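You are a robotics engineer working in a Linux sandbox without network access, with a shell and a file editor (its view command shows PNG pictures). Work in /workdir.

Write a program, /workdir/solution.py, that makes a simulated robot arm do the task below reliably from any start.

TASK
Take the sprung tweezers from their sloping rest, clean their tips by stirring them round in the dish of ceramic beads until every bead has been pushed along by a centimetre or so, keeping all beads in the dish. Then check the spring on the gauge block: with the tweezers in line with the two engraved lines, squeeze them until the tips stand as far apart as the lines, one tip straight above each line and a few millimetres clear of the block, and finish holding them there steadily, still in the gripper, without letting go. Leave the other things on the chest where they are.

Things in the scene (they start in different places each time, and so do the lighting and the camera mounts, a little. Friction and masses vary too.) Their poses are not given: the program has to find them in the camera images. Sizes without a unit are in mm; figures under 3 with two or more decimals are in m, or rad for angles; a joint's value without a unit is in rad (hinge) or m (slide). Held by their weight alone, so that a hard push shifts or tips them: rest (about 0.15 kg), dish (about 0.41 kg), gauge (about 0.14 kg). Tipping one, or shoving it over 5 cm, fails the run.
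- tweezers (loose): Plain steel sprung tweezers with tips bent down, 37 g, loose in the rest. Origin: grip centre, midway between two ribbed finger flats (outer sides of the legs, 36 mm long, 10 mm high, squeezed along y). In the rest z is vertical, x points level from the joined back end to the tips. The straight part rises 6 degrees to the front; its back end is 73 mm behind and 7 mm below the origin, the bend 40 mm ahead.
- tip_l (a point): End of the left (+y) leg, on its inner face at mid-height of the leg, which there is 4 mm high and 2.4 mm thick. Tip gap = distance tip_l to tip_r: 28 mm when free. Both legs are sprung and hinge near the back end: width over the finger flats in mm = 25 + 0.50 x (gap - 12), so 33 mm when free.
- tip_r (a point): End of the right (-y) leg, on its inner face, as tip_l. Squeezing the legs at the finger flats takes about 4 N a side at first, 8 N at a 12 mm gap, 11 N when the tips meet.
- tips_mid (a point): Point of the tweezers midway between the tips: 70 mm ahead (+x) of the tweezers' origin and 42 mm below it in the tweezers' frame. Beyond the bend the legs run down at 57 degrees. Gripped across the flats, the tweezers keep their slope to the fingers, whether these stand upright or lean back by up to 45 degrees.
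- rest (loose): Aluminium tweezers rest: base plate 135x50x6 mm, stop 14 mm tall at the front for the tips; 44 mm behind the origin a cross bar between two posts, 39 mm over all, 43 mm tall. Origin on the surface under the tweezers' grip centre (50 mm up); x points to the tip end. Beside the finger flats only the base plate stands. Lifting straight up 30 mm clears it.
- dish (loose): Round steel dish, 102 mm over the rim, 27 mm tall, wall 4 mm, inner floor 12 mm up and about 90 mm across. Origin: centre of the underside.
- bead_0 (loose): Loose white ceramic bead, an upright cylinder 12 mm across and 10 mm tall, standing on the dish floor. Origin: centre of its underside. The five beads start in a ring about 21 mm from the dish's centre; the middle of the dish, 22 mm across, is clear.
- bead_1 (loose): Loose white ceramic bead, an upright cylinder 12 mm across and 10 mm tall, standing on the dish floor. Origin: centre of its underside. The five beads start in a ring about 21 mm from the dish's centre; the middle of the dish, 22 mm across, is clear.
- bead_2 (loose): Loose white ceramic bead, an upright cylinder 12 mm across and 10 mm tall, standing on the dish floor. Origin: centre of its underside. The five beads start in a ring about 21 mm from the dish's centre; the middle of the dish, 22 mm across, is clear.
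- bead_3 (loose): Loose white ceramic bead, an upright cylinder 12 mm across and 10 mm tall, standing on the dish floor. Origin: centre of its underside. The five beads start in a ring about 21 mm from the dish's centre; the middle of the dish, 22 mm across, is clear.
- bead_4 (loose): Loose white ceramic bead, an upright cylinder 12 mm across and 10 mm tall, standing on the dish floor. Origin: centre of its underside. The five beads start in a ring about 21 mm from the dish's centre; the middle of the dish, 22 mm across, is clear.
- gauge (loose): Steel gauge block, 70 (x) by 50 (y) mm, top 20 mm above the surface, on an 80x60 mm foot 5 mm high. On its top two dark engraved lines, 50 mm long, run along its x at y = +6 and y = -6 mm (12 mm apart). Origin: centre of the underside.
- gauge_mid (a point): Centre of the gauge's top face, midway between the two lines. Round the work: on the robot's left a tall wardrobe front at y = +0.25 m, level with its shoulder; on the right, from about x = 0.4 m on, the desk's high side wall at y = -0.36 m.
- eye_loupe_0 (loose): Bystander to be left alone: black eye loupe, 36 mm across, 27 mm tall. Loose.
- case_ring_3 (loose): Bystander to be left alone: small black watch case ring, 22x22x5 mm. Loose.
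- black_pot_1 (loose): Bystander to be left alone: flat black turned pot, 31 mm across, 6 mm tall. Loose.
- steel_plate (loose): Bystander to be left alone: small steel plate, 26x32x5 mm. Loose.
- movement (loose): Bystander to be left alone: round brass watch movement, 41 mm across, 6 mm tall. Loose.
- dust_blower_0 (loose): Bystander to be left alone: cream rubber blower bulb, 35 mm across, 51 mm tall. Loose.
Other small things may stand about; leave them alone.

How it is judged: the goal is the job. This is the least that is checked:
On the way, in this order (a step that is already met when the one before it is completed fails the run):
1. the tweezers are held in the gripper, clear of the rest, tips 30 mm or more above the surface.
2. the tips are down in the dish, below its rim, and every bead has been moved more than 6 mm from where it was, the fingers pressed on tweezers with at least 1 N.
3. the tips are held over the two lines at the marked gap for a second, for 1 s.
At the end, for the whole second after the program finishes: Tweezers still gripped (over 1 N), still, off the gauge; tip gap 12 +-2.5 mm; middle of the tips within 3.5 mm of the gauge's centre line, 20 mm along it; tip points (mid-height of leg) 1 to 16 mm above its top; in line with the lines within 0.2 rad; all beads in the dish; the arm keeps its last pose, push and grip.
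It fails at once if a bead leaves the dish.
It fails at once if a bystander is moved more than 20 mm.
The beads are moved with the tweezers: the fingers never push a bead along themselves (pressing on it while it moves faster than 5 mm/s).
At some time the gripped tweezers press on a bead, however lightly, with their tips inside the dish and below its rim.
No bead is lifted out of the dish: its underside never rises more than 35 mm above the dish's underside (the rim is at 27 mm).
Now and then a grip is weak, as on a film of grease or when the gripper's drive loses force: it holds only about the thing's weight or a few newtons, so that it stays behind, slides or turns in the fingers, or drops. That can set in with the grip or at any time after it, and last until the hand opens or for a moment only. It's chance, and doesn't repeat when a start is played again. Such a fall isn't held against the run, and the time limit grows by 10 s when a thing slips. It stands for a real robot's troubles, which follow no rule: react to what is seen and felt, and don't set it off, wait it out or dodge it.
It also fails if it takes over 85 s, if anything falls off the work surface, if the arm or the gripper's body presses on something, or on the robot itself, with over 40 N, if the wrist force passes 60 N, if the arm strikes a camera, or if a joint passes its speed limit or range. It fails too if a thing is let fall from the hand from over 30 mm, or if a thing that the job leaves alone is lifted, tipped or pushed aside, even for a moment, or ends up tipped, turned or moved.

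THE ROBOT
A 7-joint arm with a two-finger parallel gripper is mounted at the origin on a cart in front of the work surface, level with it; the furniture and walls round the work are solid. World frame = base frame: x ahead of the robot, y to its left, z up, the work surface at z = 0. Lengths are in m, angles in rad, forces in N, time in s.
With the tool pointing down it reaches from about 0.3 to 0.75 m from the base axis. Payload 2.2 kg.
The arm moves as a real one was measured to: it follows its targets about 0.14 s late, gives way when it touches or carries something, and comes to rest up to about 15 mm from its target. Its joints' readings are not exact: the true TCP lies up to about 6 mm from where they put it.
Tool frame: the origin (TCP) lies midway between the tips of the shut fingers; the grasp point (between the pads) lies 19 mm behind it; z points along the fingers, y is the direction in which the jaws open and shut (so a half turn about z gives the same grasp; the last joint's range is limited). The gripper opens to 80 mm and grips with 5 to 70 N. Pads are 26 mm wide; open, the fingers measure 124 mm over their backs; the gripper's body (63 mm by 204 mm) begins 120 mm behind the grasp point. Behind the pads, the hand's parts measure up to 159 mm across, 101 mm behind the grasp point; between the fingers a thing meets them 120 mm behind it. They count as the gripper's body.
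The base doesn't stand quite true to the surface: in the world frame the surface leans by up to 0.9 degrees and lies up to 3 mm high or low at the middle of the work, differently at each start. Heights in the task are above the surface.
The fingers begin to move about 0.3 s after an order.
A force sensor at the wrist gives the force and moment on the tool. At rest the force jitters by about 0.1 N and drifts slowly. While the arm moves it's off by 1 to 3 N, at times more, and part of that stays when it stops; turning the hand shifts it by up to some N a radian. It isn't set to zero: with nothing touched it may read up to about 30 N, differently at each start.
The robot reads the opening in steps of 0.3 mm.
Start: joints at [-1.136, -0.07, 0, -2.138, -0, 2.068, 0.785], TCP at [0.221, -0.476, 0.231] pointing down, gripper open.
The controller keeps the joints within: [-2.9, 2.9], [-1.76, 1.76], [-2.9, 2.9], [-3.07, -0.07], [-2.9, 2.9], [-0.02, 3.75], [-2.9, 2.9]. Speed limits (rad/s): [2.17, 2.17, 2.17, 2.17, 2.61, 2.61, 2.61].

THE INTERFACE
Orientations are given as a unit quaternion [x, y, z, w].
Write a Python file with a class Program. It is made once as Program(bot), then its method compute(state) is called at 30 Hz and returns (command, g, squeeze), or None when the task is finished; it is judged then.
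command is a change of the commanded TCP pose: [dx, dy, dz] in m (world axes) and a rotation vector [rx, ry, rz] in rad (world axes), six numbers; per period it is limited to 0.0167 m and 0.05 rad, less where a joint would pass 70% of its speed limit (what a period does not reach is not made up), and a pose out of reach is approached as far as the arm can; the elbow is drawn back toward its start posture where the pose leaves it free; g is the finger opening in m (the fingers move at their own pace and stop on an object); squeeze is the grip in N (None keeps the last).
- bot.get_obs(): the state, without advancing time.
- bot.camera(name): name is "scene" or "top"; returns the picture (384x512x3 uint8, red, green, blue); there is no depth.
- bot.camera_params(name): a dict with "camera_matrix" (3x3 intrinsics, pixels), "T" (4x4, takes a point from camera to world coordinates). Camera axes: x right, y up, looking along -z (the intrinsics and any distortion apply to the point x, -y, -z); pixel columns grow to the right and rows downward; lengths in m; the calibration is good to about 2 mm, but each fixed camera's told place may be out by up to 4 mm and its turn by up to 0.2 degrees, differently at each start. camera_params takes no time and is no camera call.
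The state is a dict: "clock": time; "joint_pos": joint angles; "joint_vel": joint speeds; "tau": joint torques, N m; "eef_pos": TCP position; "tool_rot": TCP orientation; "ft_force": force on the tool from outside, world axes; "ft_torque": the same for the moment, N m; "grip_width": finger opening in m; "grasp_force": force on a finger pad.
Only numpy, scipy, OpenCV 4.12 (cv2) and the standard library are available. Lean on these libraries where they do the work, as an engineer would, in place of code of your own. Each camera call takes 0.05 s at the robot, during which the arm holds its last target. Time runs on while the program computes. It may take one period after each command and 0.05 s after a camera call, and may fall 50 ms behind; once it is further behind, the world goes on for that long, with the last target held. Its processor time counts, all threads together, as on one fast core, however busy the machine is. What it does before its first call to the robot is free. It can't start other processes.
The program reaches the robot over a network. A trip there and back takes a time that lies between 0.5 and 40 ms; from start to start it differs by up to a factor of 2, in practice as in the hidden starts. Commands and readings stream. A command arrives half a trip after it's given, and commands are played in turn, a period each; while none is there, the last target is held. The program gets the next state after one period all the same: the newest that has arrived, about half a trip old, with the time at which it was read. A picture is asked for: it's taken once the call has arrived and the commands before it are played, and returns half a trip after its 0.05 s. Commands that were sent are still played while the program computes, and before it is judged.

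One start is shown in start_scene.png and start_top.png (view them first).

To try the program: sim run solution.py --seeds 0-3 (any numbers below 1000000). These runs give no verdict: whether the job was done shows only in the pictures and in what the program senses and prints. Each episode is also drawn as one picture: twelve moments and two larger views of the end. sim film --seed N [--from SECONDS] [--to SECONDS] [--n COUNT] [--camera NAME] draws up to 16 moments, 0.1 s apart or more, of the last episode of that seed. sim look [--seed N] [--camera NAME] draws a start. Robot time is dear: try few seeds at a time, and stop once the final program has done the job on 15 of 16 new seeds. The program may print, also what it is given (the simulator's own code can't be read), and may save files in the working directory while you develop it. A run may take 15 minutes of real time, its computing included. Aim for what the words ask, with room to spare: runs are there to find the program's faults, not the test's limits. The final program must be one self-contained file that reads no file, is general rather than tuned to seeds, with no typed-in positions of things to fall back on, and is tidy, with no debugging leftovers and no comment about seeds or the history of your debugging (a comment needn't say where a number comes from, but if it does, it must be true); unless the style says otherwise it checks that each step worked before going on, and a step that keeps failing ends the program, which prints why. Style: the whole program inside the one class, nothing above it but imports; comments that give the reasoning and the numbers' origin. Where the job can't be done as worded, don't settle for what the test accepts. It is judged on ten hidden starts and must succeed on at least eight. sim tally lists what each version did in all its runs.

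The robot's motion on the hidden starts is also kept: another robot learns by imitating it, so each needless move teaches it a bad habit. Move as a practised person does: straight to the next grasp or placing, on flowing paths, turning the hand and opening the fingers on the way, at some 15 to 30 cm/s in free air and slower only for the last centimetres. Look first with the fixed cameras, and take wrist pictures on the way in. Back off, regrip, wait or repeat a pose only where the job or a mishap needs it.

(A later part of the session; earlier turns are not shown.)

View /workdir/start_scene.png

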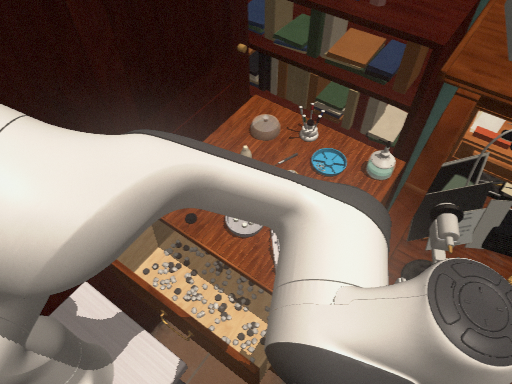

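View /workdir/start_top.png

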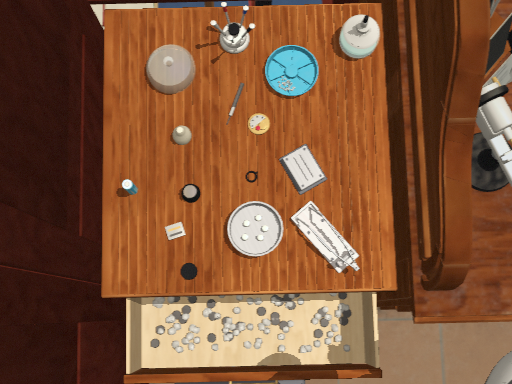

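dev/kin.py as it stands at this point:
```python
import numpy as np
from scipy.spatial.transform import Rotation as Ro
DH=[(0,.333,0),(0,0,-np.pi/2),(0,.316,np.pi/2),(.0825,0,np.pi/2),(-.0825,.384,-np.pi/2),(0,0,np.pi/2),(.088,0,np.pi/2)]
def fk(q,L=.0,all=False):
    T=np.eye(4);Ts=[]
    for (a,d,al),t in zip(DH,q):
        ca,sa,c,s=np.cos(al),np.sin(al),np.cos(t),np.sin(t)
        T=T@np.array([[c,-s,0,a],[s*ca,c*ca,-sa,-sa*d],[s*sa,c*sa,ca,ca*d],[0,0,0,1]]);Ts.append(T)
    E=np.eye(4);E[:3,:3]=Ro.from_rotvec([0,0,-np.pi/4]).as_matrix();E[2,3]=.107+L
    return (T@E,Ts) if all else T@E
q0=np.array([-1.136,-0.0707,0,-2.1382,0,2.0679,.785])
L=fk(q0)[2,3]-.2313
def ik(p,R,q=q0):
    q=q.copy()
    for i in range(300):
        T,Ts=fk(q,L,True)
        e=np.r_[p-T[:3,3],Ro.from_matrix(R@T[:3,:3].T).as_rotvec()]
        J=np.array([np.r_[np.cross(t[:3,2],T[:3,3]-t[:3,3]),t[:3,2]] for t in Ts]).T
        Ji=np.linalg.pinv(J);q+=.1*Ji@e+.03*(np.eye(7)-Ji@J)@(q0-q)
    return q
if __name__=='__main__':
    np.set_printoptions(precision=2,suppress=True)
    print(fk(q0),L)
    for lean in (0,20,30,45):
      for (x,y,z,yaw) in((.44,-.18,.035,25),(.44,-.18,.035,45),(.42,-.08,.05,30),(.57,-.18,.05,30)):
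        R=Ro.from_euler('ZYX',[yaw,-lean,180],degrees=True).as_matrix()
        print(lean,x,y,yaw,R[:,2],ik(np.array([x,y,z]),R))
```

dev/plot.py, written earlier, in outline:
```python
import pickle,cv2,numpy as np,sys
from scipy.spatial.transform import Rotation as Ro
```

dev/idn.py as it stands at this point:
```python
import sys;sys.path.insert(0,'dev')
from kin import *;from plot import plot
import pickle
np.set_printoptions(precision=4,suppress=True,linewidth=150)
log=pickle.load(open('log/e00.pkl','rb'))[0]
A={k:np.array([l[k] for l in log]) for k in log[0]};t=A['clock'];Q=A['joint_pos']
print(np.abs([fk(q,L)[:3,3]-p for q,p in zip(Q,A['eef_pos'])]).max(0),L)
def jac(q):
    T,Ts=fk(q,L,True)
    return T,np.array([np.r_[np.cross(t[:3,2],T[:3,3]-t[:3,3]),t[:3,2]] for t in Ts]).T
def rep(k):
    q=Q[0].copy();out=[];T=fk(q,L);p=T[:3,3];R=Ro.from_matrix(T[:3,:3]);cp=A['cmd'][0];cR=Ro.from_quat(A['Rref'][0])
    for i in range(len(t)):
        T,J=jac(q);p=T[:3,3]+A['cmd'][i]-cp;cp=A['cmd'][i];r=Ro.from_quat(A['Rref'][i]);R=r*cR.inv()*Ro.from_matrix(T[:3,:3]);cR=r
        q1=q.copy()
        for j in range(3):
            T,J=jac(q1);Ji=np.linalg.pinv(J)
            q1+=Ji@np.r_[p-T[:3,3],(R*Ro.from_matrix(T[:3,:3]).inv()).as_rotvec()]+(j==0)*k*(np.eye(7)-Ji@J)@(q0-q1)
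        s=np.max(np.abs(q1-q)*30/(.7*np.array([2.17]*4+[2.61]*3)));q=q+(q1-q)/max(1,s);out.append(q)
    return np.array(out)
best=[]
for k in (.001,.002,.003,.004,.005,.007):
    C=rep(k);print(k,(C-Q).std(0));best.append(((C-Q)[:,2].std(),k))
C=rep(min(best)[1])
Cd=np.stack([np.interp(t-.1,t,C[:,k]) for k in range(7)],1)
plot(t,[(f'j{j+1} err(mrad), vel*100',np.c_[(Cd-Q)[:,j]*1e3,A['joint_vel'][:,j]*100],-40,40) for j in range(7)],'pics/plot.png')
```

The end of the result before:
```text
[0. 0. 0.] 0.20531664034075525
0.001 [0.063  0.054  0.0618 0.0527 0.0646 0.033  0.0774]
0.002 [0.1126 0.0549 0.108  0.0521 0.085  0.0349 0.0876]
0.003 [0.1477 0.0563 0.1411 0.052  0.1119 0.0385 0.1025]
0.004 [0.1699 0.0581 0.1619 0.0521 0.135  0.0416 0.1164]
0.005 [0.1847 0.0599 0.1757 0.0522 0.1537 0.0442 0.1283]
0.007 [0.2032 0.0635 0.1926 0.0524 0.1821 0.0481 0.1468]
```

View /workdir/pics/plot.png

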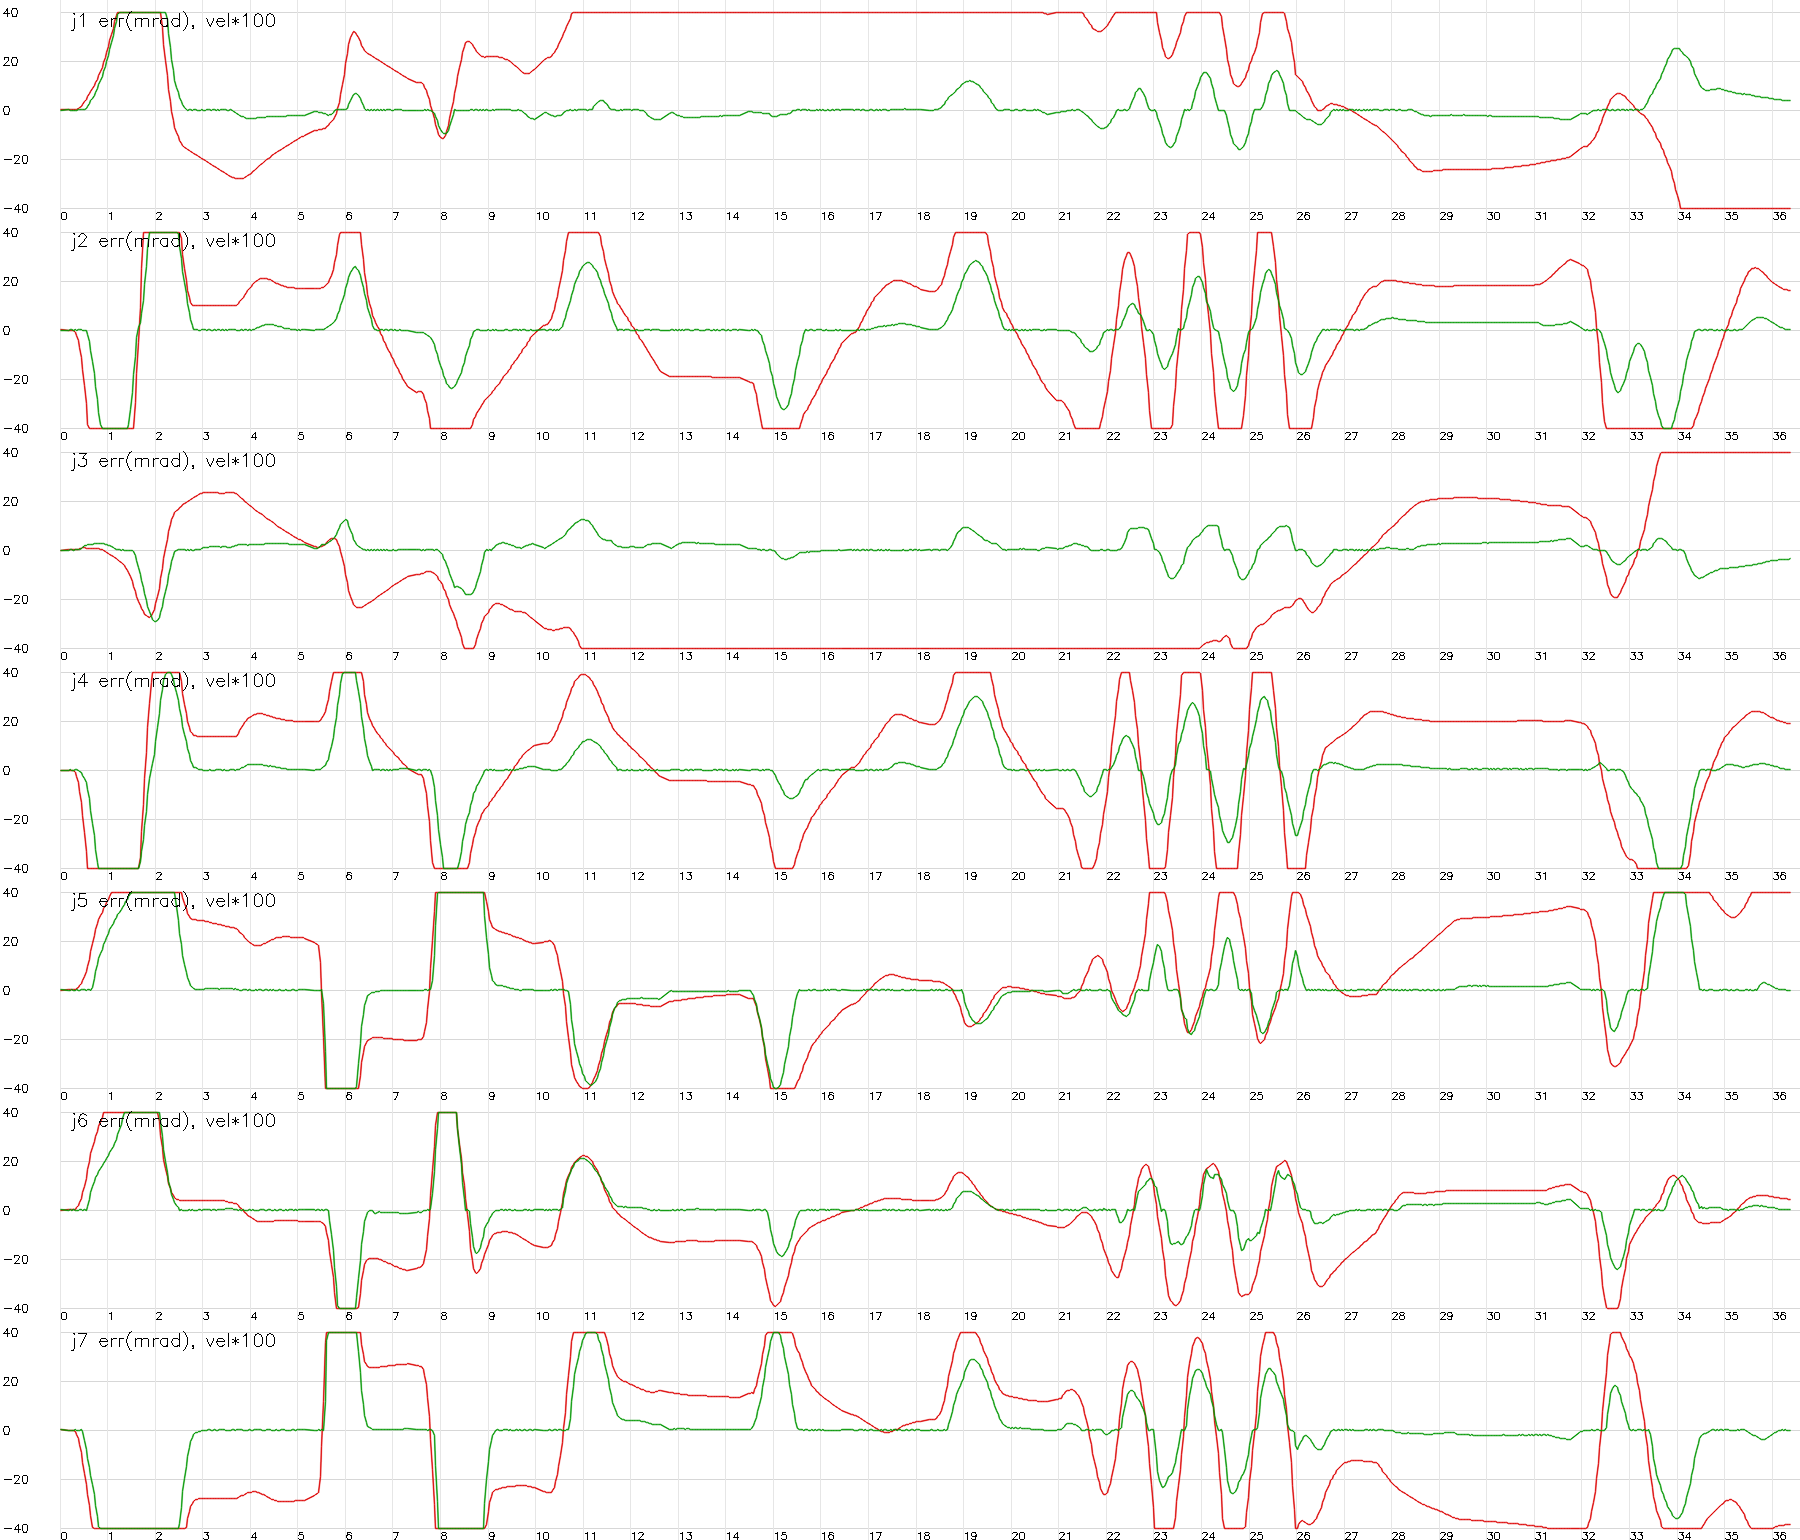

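```bash
cd /workdir; cat > dev/idn2.py <<'E'
import sys;sys.path.insert(0,'dev')
from kin import *;from plot import plot
import pickle
from scipy.optimize import least_squares
np.set_printoptions(precision=4,suppress=True,linewidth=150)
log=pickle.load(open('log/e00.pkl','rb'))[0]
A={k:np.array([l[k] for l in log]) for k in log[0]};t=A['clock'];Q=A['joint_pos']
def jac(q):
    T,Ts=fk(q,L,True);Ts=np.array(Ts)
    return T,np.r_[np.cross(Ts[:,:3,2],T[:3,3]-Ts[:,:3,3]).T,Ts[:,:3,2].T]
N=[]
for q in Q:
    n=np.linalg.svd(jac(q)[1])[2][-1];N.append(n*np.sign(n[2]))
N=np.array(N)
y=np.cumsum((np.diff(Q,axis=0)*N[1:]).sum(1));X=np.cumsum(N[1:]*(q0-Q[1:]),0)
for cols in ([0,1,2,3,4,5,6],[2],[1,2,3,4,5,6],[1,2,3,4,5],[2,4],[0,2],[0,2,4],[0,2,4,6]):
    w=np.linalg.lstsq(X[:,cols],y,rcond=None)[0];print(cols,w,(y-X[:,cols]@w).std())
plot(t[1:],[('y',np.c_[y,X@np.linalg.lstsq(X,y,rcond=None)[0]]),('N',N[1:]),('q',Q[1:,:3]),('X',X)],'pics/plot.png')
E
python3 dev/idn2.py
```

View /workdir/pics/plot.png

```text
[0, 1, 2, 3, 4, 5, 6] [-0.0003 -0.0082  0.0183 -0.0359  0.0703  0.0665 -0.0301] 0.01816172992364709
[2] [-0.0015] 0.1423658882469594
[1, 2, 3, 4, 5, 6] [-0.0423  0.018  -0.0991  0.0909  0.1044 -0.0397] 0.01868109490526987
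[1, 2, 3, 4, 5] [ 0.0557  0.011  -0.063   0.0007 -0.0163] 0.027939334258130027
[2, 4] [0.0121 0.0077] 0.03456998925291646
[0, 2] [0.0009 0.0017] 0.06316009447635682
[0, 2, 4] [-0.0006  0.0189  0.0128] 0.025970545190076168
[0, 2, 4, 6] [-0.0005  0.0171  0.034  -0.0175] 0.01915672485005094
```

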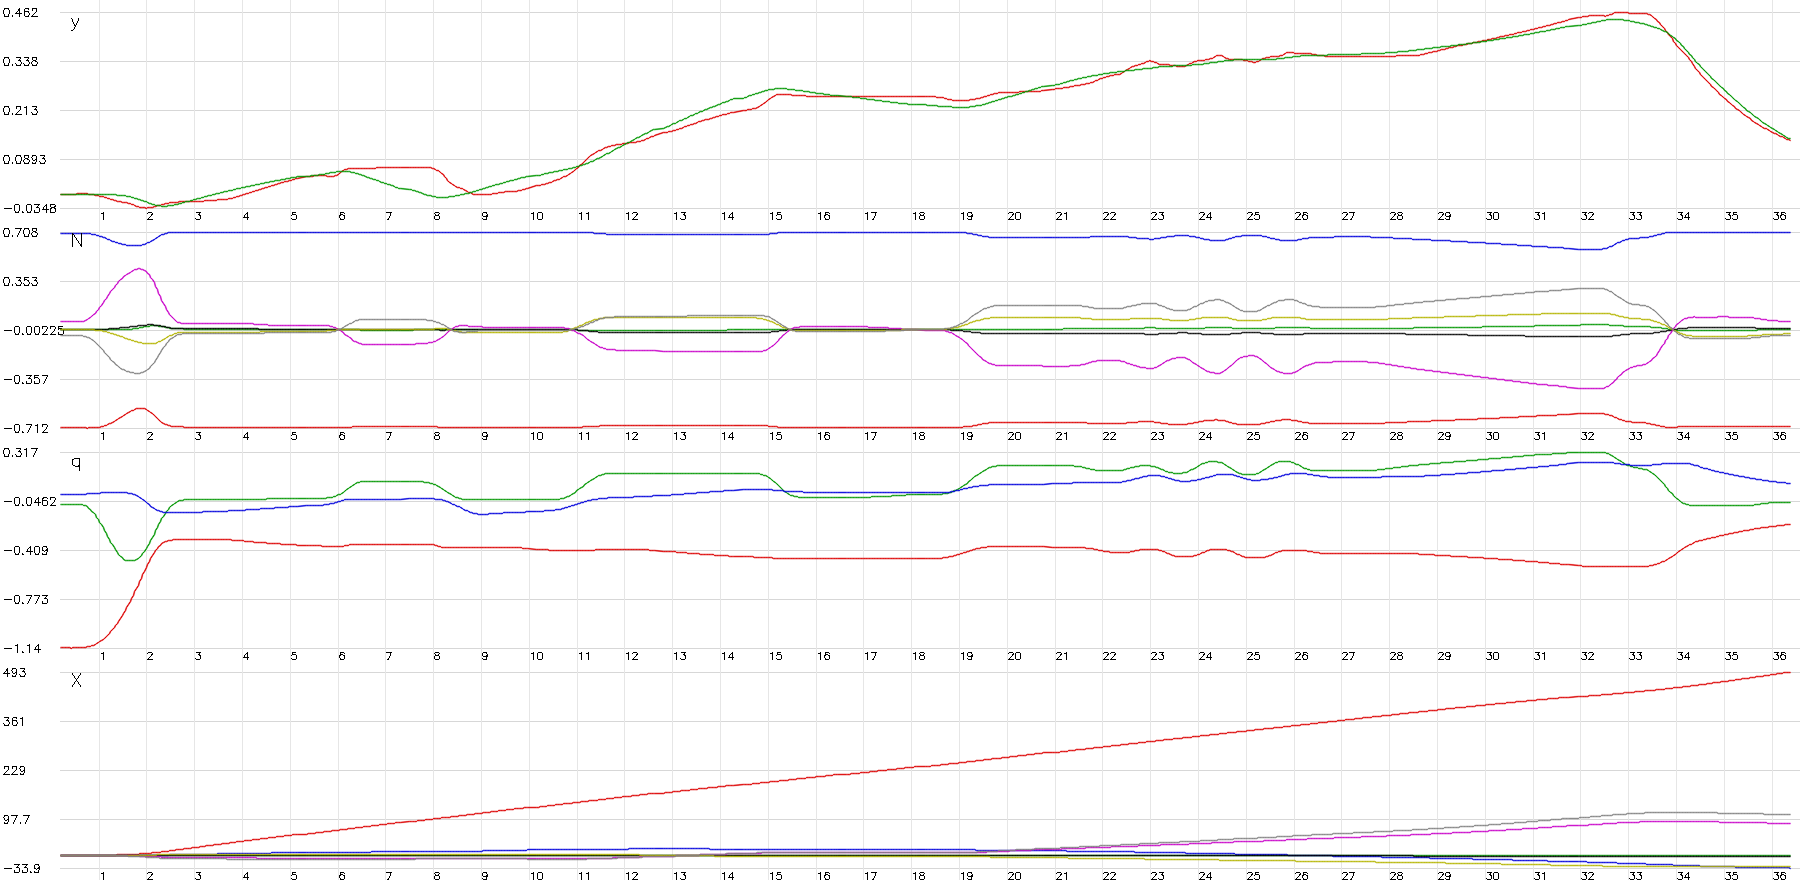

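```bash
cd /workdir; cat > dev/idn.py <<'E'
import sys;sys.path.insert(0,'dev')
from kin import *;from plot import plot
import pickle
np.set_printoptions(precision=4,suppress=True,linewidth=150)
log=pickle.load(open('log/e00.pkl','rb'))[0]
A={k:np.array([l[k] for l in log]) for k in log[0]};t=A['clock'];Q=A['joint_pos'];V=A['joint_vel']
def jac(q):
    T,Ts=fk(q,L,True);Ts=np.array(Ts)
    return T,np.r_[np.cross(Ts[:,:3,2],T[:3,3]-Ts[:,:3,3]).T,Ts[:,:3,2].T]
def rep(k,W):
    q=Q[0].copy();out=[];cp=A['cmd'][0];cR=Ro.from_quat(A['Rref'][0])
    for i in range(len(t)):
        T,J=jac(q);p=T[:3,3]+A['cmd'][i]-cp;cp=A['cmd'][i];r=Ro.from_quat(A['Rref'][i]);R=r*cR.inv()*Ro.from_matrix(T[:3,:3]);cR=r
        q1=q.copy()
        for j in range(2):
            T,J=jac(q1);Ji=np.linalg.pinv(J)
            q1+=Ji@np.r_[p-T[:3,3],(R*Ro.from_matrix(T[:3,:3]).inv()).as_rotvec()]+(j==0)*k*(np.eye(7)-Ji@J)@(W*(q0-q1))
        s=np.max(np.abs(q1-q)*30/(.7*np.array([2.17]*4+[2.61]*3)));q=q+(q1-q)/max(1,s);out.append(q)
    return np.array(out)
tc=np.r_[t[1:],t[-1]+1/30]  # a command ends playing at about the next state's time
def reg(C,show=False):
    Cd=np.stack([np.interp(t-.03,tc,C[:,k]) for k in range(7)],1);E=Cd-Q;out=[];Acc=np.gradient(V,t,axis=0);res=[]
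    for j in range(7):
        m=np.abs(V[:,j])>.015;X=np.c_[np.sign(V[:,j]),np.ones(len(t)),V[:,j],Acc[:,j],t>9]
        w=np.linalg.lstsq(X[m],E[m,j],rcond=None)[0];out.append((E[:,j]-X@w)[m].std());res.append((E[:,j]-X@w)*m)
        if show:print(j+1,w,out[-1])
    return np.array(out),E,np.array(res).T
best=[]
for W in ([0,1,1,1,1,1,0],[0,1,1,1,1,1,1],[0,0,1,0,1,0,0]):
  for k in (.01,.0167,.02,.03):
    C=rep(k,np.array(W));r=reg(C)[0];print(W,k,r);best.append((r.sum(),k,W))
_,k,W=min(best);_,E,res=reg(rep(k,np.array(W)),True)
plot(t,[(f'j{j+1} err(mrad), vel*100',np.c_[E[:,j]*1e3,V[:,j]*100,res[:,j]*1e3],-40,40) for j in range(7)],'pics/plot.png')
E
python3 dev/idn.py
```

View /workdir/pics/plot.png

```text
[0, 1, 1, 1, 1, 1, 0] 0.01 [0.0268 0.0048 0.0281 0.0067 0.0084 0.0052 0.0099]
[0, 1, 1, 1, 1, 1, 0] 0.0167 [0.0109 0.0049 0.0131 0.0066 0.0034 0.0048 0.0073]
[0, 1, 1, 1, 1, 1, 0] 0.02 [0.0052 0.0049 0.0091 0.0066 0.0025 0.0048 0.0067]
[0, 1, 1, 1, 1, 1, 0] 0.03 [0.0141 0.0049 0.0172 0.0066 0.0031 0.0049 0.0059]
[0, 1, 1, 1, 1, 1, 1] 0.01 [0.1457 0.0142 0.1436 0.0096 0.0763 0.0236 0.0538]
[0, 1, 1, 1, 1, 1, 1] 0.0167 [0.1966 0.0294 0.1889 0.013  0.1349 0.0373 0.0968]
[0, 1, 1, 1, 1, 1, 1] 0.02 [0.4528 0.0846 0.3615 0.0124 0.2093 0.0324 0.1652]
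[0, 1, 1, 1, 1, 1, 1] 0.03 [0.4674 0.1066 0.3535 0.0192 0.2978 0.0354 0.2316]
[0, 0, 1, 0, 1, 0, 0] 0.01 [0.049  0.0054 0.0503 0.0069 0.0125 0.0065 0.009 ]
[0, 0, 1, 0, 1, 0, 0] 0.0167 [0.0398 0.006  0.0437 0.0071 0.022  0.0086 0.0147]
[0, 0, 1, 0, 1, 0, 0] 0.02 [0.0377 0.0063 0.0431 0.0072 0.0251 0.0092 0.0168]
[0, 0, 1, 0, 1, 0, 0] 0.03 [0.042  0.0071 0.051  0.0074 0.0318 0.0104 0.0213]
1 [ 0.0104 -0.005   0.1428  0.0078  0.0002] 0.005202046655235843
2 [ 0.0254 -0.0102  0.1788  0.019  -0.0008] 0.00487620529705104
3 [ 0.0067 -0.0039  0.0988  0.0093  0.0051] 0.009096252493320462
4 [ 0.0198  0.0004  0.1739  0.0166 -0.0046] 0.006625171016629591
5 [ 0.024  -0.0002  0.1064  0.0035  0.0032] 0.002537331863884915
6 [ 0.0125  0.      0.1236  0.007  -0.0056] 0.004793328329950619
7 [ 0.0281 -0.0035  0.1147  0.005   0.0023] 0.0067079497397443
```

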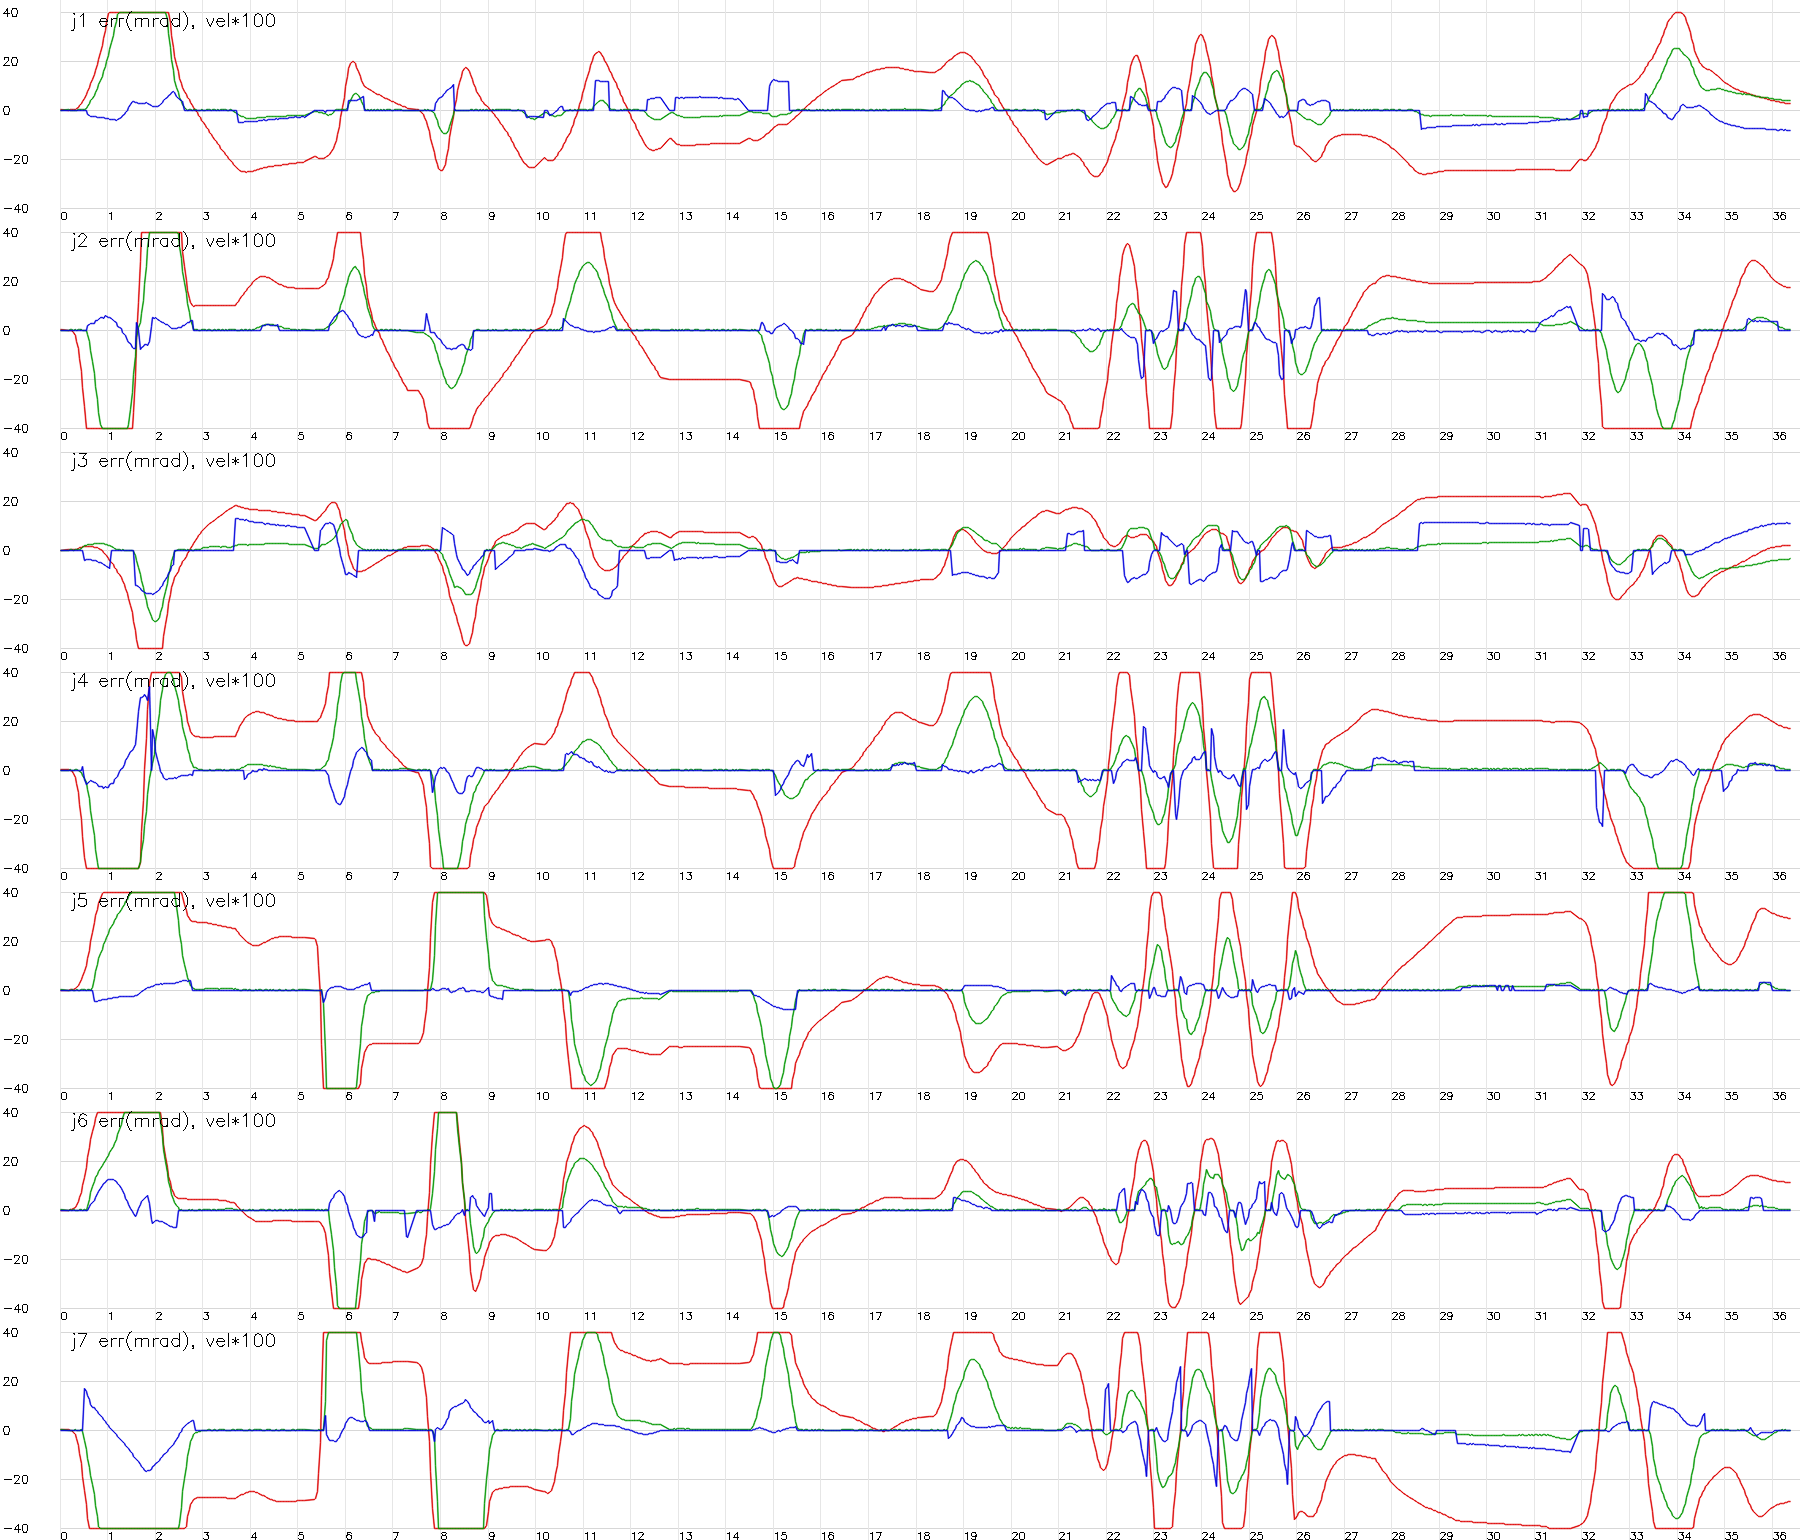

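```bash
cd /workdir; cat > dev/dyn.py <<'E'
import sys;sys.path.insert(0,'dev')
from kin import *
import pickle
np.set_printoptions(precision=4,suppress=True,linewidth=150)
def jac(q):
    T,Ts=fk(q,L,True);Ts=np.array(Ts)
    return T,np.r_[np.cross(Ts[:,:3,2],T[:3,3]-Ts[:,:3,3]).T,Ts[:,:3,2].T]
MS=[4.97,.647,3.229,3.588,1.226,1.667,.736,1.0]
CO=[(.004,.002,-.048),(-.003,-.029,.003),(.0275,.039,-.0665),(-.053,.104,.027),(-.012,.041,-.038),(.06,-.014,-.0105),(.0105,-.004,.0616),(0,0,.16)]
IN=[.01,.015,.03,.027,.025,.004,.008,.003]
def mass(q):
    Ts=np.array(fk(q,L,True)[1]);M=np.zeros((7,7))
    for i,(m,c,I) in enumerate(zip(MS,CO,IN)):
        i=min(i,6);p=Ts[i,:3,:3]@c+Ts[i,:3,3];on=(np.arange(7)<=i)
        Jv=np.cross(Ts[:,:3,2],p-Ts[:,:3,3]).T*on;Jw=Ts[:,:3,2].T*on
        M+=m*Jv.T@Jv+I*Jw.T@Jw
    return M
W=np.array([0,1,1,1,1,1,0]);VM=.7*np.array([2.17]*4+[2.61]*3)/30
def ctl(q,d):
    T,J=jac(q);p=T[:3,3]+d[:3];R=Ro.from_rotvec(d[3:]).as_matrix()@T[:3,:3];q1=q.copy()
    for j in range(2):
        T,J=jac(q1);Ji=np.linalg.pinv(J)
        q1+=Ji@np.r_[p-T[:3,3],Ro.from_matrix(R@T[:3,:3].T).as_rotvec()]+(j==0)*.02*(np.eye(7)-Ji@J)@(W*(q0-q1))
    return q+(q1-q)/max(1,np.max(np.abs(q1-q)/VM))
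KQ=np.array([40,30,50,25,35,25,10.]);KD=np.array([4,6,5,5,3,2,1.])
if __name__=='__main__':
    from scipy.optimize import least_squares
    log=pickle.load(open('log/e00.pkl','rb'))[0]
    A={k:np.array([l[k] for l in log]) for k in log[0]};t=A['clock'];Q=A['joint_pos'];V=A['joint_vel']
    q=Q[0];C=[q]
    for i in range(1,len(t)):
        q=ctl(q,np.r_[A['cmd'][i]-A['cmd'][i-1],(Ro.from_quat(A['Rref'][i])*Ro.from_quat(A['Rref'][i-1]).inv()).as_rotvec()]);C.append(q)
    C=np.array(C);tc=np.r_[t[1:],t[-1]+1/30]
    J=np.array([jac(q)[1] for q in Q]);M=np.array([mass(q) for q in Q]);Ac=np.gradient(V,t,axis=0)
    Jp=J[:,:3].transpose(0,2,1)@J[:,:3];Jr=J[:,3:].transpose(0,2,1)@J[:,3:];mv=lambda A,x:np.einsum('nij,nj->ni',A,x)
    m=(np.abs(V)>.015)&((t<30.8)|(t>32.6))[:,None]
    for tmax in (7.7,40):
      mm=m&(t<tmax)[:,None]
      def res(x):
        E=np.stack([np.interp(t-x[0],tc,C[:,k]) for k in range(7)],1)-Q
        E=E-(t>8.3)[:,None]*x[35:42]*.01
        r=KQ*E-(KD+x[7:14])*V+100*mv(Jp,x[1]*E-x[2]*V)+10*mv(Jr,x[3]*E-x[4]*V)-x[5]*mv(M,Ac)-x[6]*Ac-x[14:21]*np.sign(V)-x[21:28]
        return np.r_[(r/KQ*1e3)[mm],x[7:14]*3,x[21:42]]
      x=np.zeros(42);x[0]=.03;x[5]=1
      s=least_squares(res,x,loss='soft_l1');x=s.x;print(s.fun.std(),x[:7],x[7:28].reshape(3,7),x[35:],sep='\n')
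E
python3 dev/dyn.py
```

```text
5.988868994276656
[ 0.0843  0.6065 -0.0195  0.6414  0.0608  0.3787 -0.0063]
[[ 0.515  -1.6976 -1.9713 -1.4282 -1.2187 -0.6859 -0.3036]
 [ 0.5749  0.6216  0.5886  0.6396  0.9226  0.3607  0.2844]
 [-0.2712 -0.2324 -0.1283 -0.0019  0.0896 -0.0275 -0.0234]]
[0. 0. 0. 0. 0. 0. 0.]
5.8204655079044665
[ 0.0783  0.4521 -0.0011  0.9389  0.098   0.3356  0.009 ]
[[ 0.4625 -1.5545 -1.1315 -1.4657 -1.032  -0.3793 -0.319 ]
 [ 0.4603  0.7407  0.1617  0.6221  0.8043  0.3818  0.3471]
 [-0.3037 -0.3334 -0.0382  0.0297  0.162  -0.0275  0.0142]]
[ 0.2038 -0.4566 -0.116  -0.1641 -0.03   -0.1515  0.0446]
```

```bash
cd /workdir; cat > dev/tau.py <<'E'
from dyn import *
from plot import plot
log=pickle.load(open('log/e00.pkl','rb'))[0]
A={k:np.array([l[k] for l in log]) for k in log[0]};t=A['clock'];Q=A['joint_pos'];V=A['joint_vel']
q=Q[0];C=[q]
for i in range(1,len(t)):
    q=ctl(q,np.r_[A['cmd'][i]-A['cmd'][i-1],(Ro.from_quat(A['Rref'][i])*Ro.from_quat(A['Rref'][i-1]).inv()).as_rotvec()]);C.append(q)
C=np.array(C);tc=np.r_[t[1:],t[-1]+1/30]
J=np.array([jac(q)[1] for q in Q])
Jp=J[:,:3].transpose(0,2,1)@J[:,:3];Jr=J[:,3:].transpose(0,2,1)@J[:,3:];mv=lambda A,x:np.einsum('nij,nj->ni',A,x)
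G=[]
for q in Q:
    Ts=np.array(fk(q,L,True)[1]);g=[]
    for i in range(1,7):
        on=np.arange(7)<=i
        g.append(np.cross(Ts[:,:3,2],Ts[i,:3,3]-Ts[:,:3,3])[:,2]*on)
        for k in range(3): g.append(np.cross(Ts[:,:3,2],Ts[i,:3,k])[:,2]*on)
    G.append(np.array(g).T)
G=np.array(G)
for D in (0,.02,.04,.06,.08,.1):
    E=np.stack([np.interp(t-D,tc,C[:,k]) for k in range(7)],1)-Q
    I=np.eye(7)
    X=np.concatenate([E[:,:,None]*I,-V[:,:,None]*I,np.stack([mv(Jp,E),-mv(Jp,V),mv(Jr,E),-mv(Jr,V)],2),(t>8.3)[:,None,None]*I,np.ones((len(t),1,1))*I,G],2)
    w=np.linalg.lstsq(X.reshape(-1,X.shape[2]),A['tau'].ravel(),rcond=1e-8)[0];r=A['tau']-X@w
    print(D,r.std(0),w[:18].round(1))
E
cd dev; sed -i "s#'log/#'../log/#" tau.py; python3 tau.py
```

```text
0 [0.4383 0.2517 0.2779 0.2319 0.1907 0.2308 0.1394] [ 51.2  42.9  34.5  16.   30.2  20.4  12.2   7.1   7.8   1.8   3.6   3.9   2.2   1.6 184.4  23.5  -1.9   0.3]
0.02 [0.4128 0.1939 0.2906 0.1948 0.1441 0.2292 0.1071] [ 53.6  45.5  34.6  17.7  32.6  21.3  12.8   6.7   8.    1.2   3.8   3.7   2.    1.5 207.   23.6  -0.6   0.4]
0.04 [0.3988 0.1585 0.3081 0.1845 0.1176 0.2289 0.0797] [ 55.5  47.9  34.2  19.1  34.2  21.4  13.1   6.    8.1   0.6   3.9   3.2   1.6   1.3 228.5  22.9   0.8   0.5]
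0.06 [0.4025 0.1693 0.3301 0.2138 0.1266 0.227  0.0649] [ 56.7  50.1  33.3  19.7  34.9  20.7  13.    5.2   7.9  -0.2   3.7   2.6   1.1   1.1 244.5  20.8   2.4   0.6]
0.08 [0.4233 0.2214 0.3552 0.2681 0.1552 0.2204 0.0655] [ 57.4  52.   32.   19.5  35.   19.5  12.6   4.2   7.6  -1.    3.2   1.9   0.6   0.8 252.   17.4   4.2   0.7]
0.1 [0.4588 0.2963 0.3834 0.3322 0.1898 0.2076 0.0777] [ 57.6  53.5  30.1  18.5  34.6  18.   11.9   3.1   7.1  -1.9   2.5   1.2   0.1   0.5 249.4  13.    6.3   0.7]
```

```bash
cd /workdir/dev; cat > arm.py <<'E'
from dyn import *
from plot import plot
P0=np.r_[45,35,45,24,35,22,11, 4.5,6,4,4,3,1.6,1.1, .6,.8,.5,.7,.85,.4,.33, -.2,-.35,0,0,0,0,0, 150,15,4,.8,.045,.05]
class Arm:
    def __init__(s,P,q=q0,delay=0):
        s.P=P;s.q=q.copy();s.v=np.zeros(7);s.c=[q.copy()]*8;s.delay=delay
    def step(s,c):
        P=s.P;s.c=s.c[-7:]+[c];J=jac(s.q)[1];Jp=J[:3].T@J[:3]
        K=np.diag(P[:7])+P[28]*Jp+P[30]*J[3:].T@J[3:];D=np.diag(P[7:14])+P[29]*Jp;M=P[31]*mass(s.q)+abs(P[33])*np.eye(7)
        h=1/120;A=M+h*D;dg=np.diag(A);f=P[14:21]*h
        for k in range(4):
            u=6+(k+1)/4-(P[32]+s.delay)*30;i=min(int(u),6);c=s.c[i]+(s.c[i+1]-s.c[i])*(u-i)
            b=M@s.v+h*(K@(c-s.q)-P[21:28]);v=s.v
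            for it in range(4):
                for j in range(7):
                    r=b[j]-A[j]@v+dg[j]*v[j];v[j]=(r-max(-f[j],min(f[j],r)))/dg[j]
            s.q=s.q+h*v
        return s.q
if __name__=='__main__':
    from scipy.optimize import least_squares
    from multiprocessing import Pool
    log=pickle.load(open('../log/e00.pkl','rb'))[0]
    A={k:np.array([l[k] for l in log]) for k in log[0]};t=A['clock'];Q=A['joint_pos']
    q=Q[0];C=[q]
    for i in range(1,len(t)):
        q=ctl(q,np.r_[A['cmd'][i]-A['cmd'][i-1],(Ro.from_quat(A['Rref'][i])*Ro.from_quat(A['Rref'][i-1]).inv()).as_rotvec()]);C.append(q)
    C=np.array(C);tc=np.r_[t[1:],t[-1]+1/30];tt=np.arange(0,30.5,1/30)
    ip=lambda t,X:np.stack([np.interp(tt,t,X[:,k]) for k in range(7)],1)
    Cu=ip(tc,C);Qu=ip(t,Q);J=np.array([jac(q)[1] for q in Qu])
    sc=np.r_[P0[:14]*.25,[.3]*14,100,10,4,.3,.02,.1,[.005]*6]
    def res(x):
        P=np.r_[P0,np.zeros(6)]+x*sc;a=Arm(P);S=np.array([a.step(c+(u>8.3)*np.linalg.pinv(j)@P[34:]) for c,u,j in zip(Cu,tt,J)])
        return np.r_[(np.einsum('nij,nj->ni',J,S-Qu)*[1e3,1e3,1e3,200,200,200]).ravel(),x*5]
    x=np.zeros(40)
    with Pool(4) as p:
        for it in range(6):
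            r=res(x);print(r[:-40].reshape(-1,6).std(0),flush=True)
            Jx=(np.array(p.map(res,[x+.03*e for e in np.eye(40)]))-r).T/.03
            x-=np.linalg.solve(Jx.T@Jx+30*np.eye(40),Jx.T@r)
    P=np.r_[P0,np.zeros(6)]+x*sc;print(P[:28].reshape(4,7),P[28:]);np.save('P.npy',P)
E
OMP_NUM_THREADS=1 python3 arm.py
```

```text
[1.8753 1.8006 2.0038 0.9292 0.9489 2.4353]
[1.0283 1.0214 1.0688 0.7659 0.5801 1.0383]
[1.0302 0.8877 1.0255 0.7111 0.5501 0.9687]
[1.0152 0.8653 1.0107 0.6902 0.5333 0.959 ]
[1.0089 0.8497 1.0084 0.6759 0.5275 0.9491]
[1.0049 0.8389 1.0061 0.6675 0.5234 0.9436]
[[46.815  21.5797 41.6642 10.3955 37.734  27.8555 10.7923]
 [ 4.9082  3.7537  3.7031  2.1341  3.4896  2.2171  1.1013]
 [ 0.6191  0.6587  0.1672  0.5567  0.9408  0.4641  0.3037]
 [-0.297  -0.4987 -0.0729  0.2303 -0.0077  0.0066 -0.0027]] [179.4994  18.7879  -0.1488   0.5206   0.0592   0.0361  -0.       0.      -0.0014  -0.0011   0.0018   0.001 ]
```

```bash
cd /workdir/dev; cat > tune.py <<'E'
from arm import *
from multiprocessing import Pool
PF=np.load('P.npy')
class Trk:
    def __init__(s,par,p,R):
        s.par=par;s.s=np.zeros(7);s.I=np.zeros(6);s.h=[(p,R)]*6;s.c=(p,R);s.v=np.zeros(6)
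    def step(s,p,R,q):
        kp,ki,ks,w,fs,dl,m,lead,ke=s.par
        T,J=jac(q);Ji=np.linalg.pinv(J)
        df=lambda a,b:np.r_[a[0]-b[0],Ro.from_matrix(a[1]@b[1].T).as_rotvec()]
        v=df((p,R),s.h[-1])*30;a=(v-s.v)*30;s.v=v;s.h=s.h[-5:]+[(p,R)]
        x=(T[:3,3],T[:3,:3]);i=int(dl);e=df(s.h[-1-i],x)*(1-dl+i)+df(s.h[-2-i],x)*(dl-i)
        qd=Ji@v+.6*(np.eye(7)-Ji@J)@(W*(q0-q))
        s.s=np.clip(s.s+(qd+Ji@(ks*e+lead*a))/30/w,-1,1)
        s.I+=ki*e/30
        Jp=J[:3].T@J[:3]
        K=np.diag([47,22,42,10.5,38,28,11])+180*Jp;D=np.diag([4.9,3.8,3.7,2.1,3.5,2.2,1.1])+19*Jp
        tq=D@qd+m*J[:3].T@a[:3]+fs*np.array([.6,.66,.2,.56,.94,.46,.3])*s.s+[-.3,-.5,-.07,.23,0,0,0]
        o=J@np.linalg.solve(K,tq)+kp*e+s.I
        c=(p+o[:3],Ro.from_rotvec(o[3:]).as_matrix()@R);d=df(c,s.c);s.c=c
        return d,e
RR=Ro.from_euler('ZYX',[.5,-np.radians(35),np.pi]).as_matrix()
def path():
    P=[np.array([.47,-.19,.1])];w=[0]
    def mv(p,T,wt):
        a=P[-1]
        for u in np.arange(1,T*30+1)/(T*30): P.append(a+(np.array(p)-a)*u**3*(10-15*u+6*u*u));w.append(wt)
    mv(P[0],1,0);mv([.47,-.19,.04],1,.3);mv(P[-1],.7,1);mv([.47,-.19,.08],.6,.2);mv([.57,-.13,.06],1,.2)
    for i in range(40): P.append(P[-1]-[0,0,.0005]);w.append(.5)
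    mv(P[-1]+[0,0,.003],.4,.5);c=P[-1]
    for i in range(200):
        r=.026*min(1,i/130);a=i/55*2*np.pi;P.append(c+[r*np.cos(a),r*np.sin(a),0]);w.append(1)
    mv(P[-1]+[0,0,.03],.6,0);mv([.45,-.07,.056],1.2,.1);mv(P[-1],1,1);mv(P[-1]+[.001,-.002,0],.4,1);mv(P[-1],2,1.5)
    return np.array(P),np.array(w)
PT,WT=path();qs=ik(PT[0],RR,np.array([-.4,0,0,-2.6,1.1,2.7,-1.]));qs[[0,2]]+=[qs[2],-qs[2]]
for i in range(20):
    T=fk(qs,L);qs=ctl(qs,np.r_[PT[0]-T[:3,3],Ro.from_matrix(RR@T[:3,:3].T).as_rotvec()])
def run(a):
    par,seed=a;g=np.random.default_rng(seed);P=PF.copy();P[14:21]*=g.uniform(.75,1.25,7);P[21:28]*=g.uniform(.5,1.5,7);P[31]*=g.uniform(1,1.5)
    arm=Arm(P,qs,[0,.02,.04][seed%3]);tr=Trk(par,PT[0],RR);c=qs;E=[];U=[]
    for p in PT:
        d,e=tr.step(p,RR,arm.q);c=ctl(c,d);arm.step(c);E.append(e[:3]*1e3);U.append(tr.c[0]-p)
    return np.array(E),np.array(U)*1e3
def cost(r): return np.sqrt(np.mean([((E*WT[:,None]*[1,1,1.5])**2).mean()+.02*(np.diff(U,axis=0)**2).mean() for E,U in r]))
if __name__=='__main__':
    x=np.array([.5,2,4,.002,.9,2.5,2,.03,0]);st=np.array([.3,1,2,.001,.1,.4,1,.03,0])
    with Pool(4) as p:
        f=lambda x:cost(p.map(run,[(x,s) for s in range(4)]));b=f(x);print(b)
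        for it in range(4):
            for k in range(8):
                for sg in (1,-1):
                    y=x.copy();y[k]+=sg*st[k]
                    if y[k]<0 or y[3]<5e-4: continue
                    c=f(y)
                    if c<b-.003: b,x=c,y;break
            print(b,x,flush=True)
        r=p.map(run,[(x,s) for s in range(4)])
    plot(np.arange(len(PT))/30,[('e',E,-5,5) for E,U in r]+[('u',r[0][1])],'../pics/plot.png')
E
time OMP_NUM_THREADS=1 python3 tune.py
```

View /workdir/pics/plot.png

```text
1.534468094095692
1.1658191585861104 [0.8   2.    6.    0.001 0.9   2.9   3.    0.06  0.   ]
1.1412892125679566 [0.8   2.    6.    0.001 0.9   3.3   3.    0.06  0.   ]
1.1412892125679566 [0.8   2.    6.    0.001 0.9   3.3   3.    0.06  0.   ]
1.1412892125679566 [0.8   2.    6.    0.001 0.9   3.3   3.    0.06  0.   ]

real	1m34.458s
user	5m41.235s
sys	0m0.199s
```

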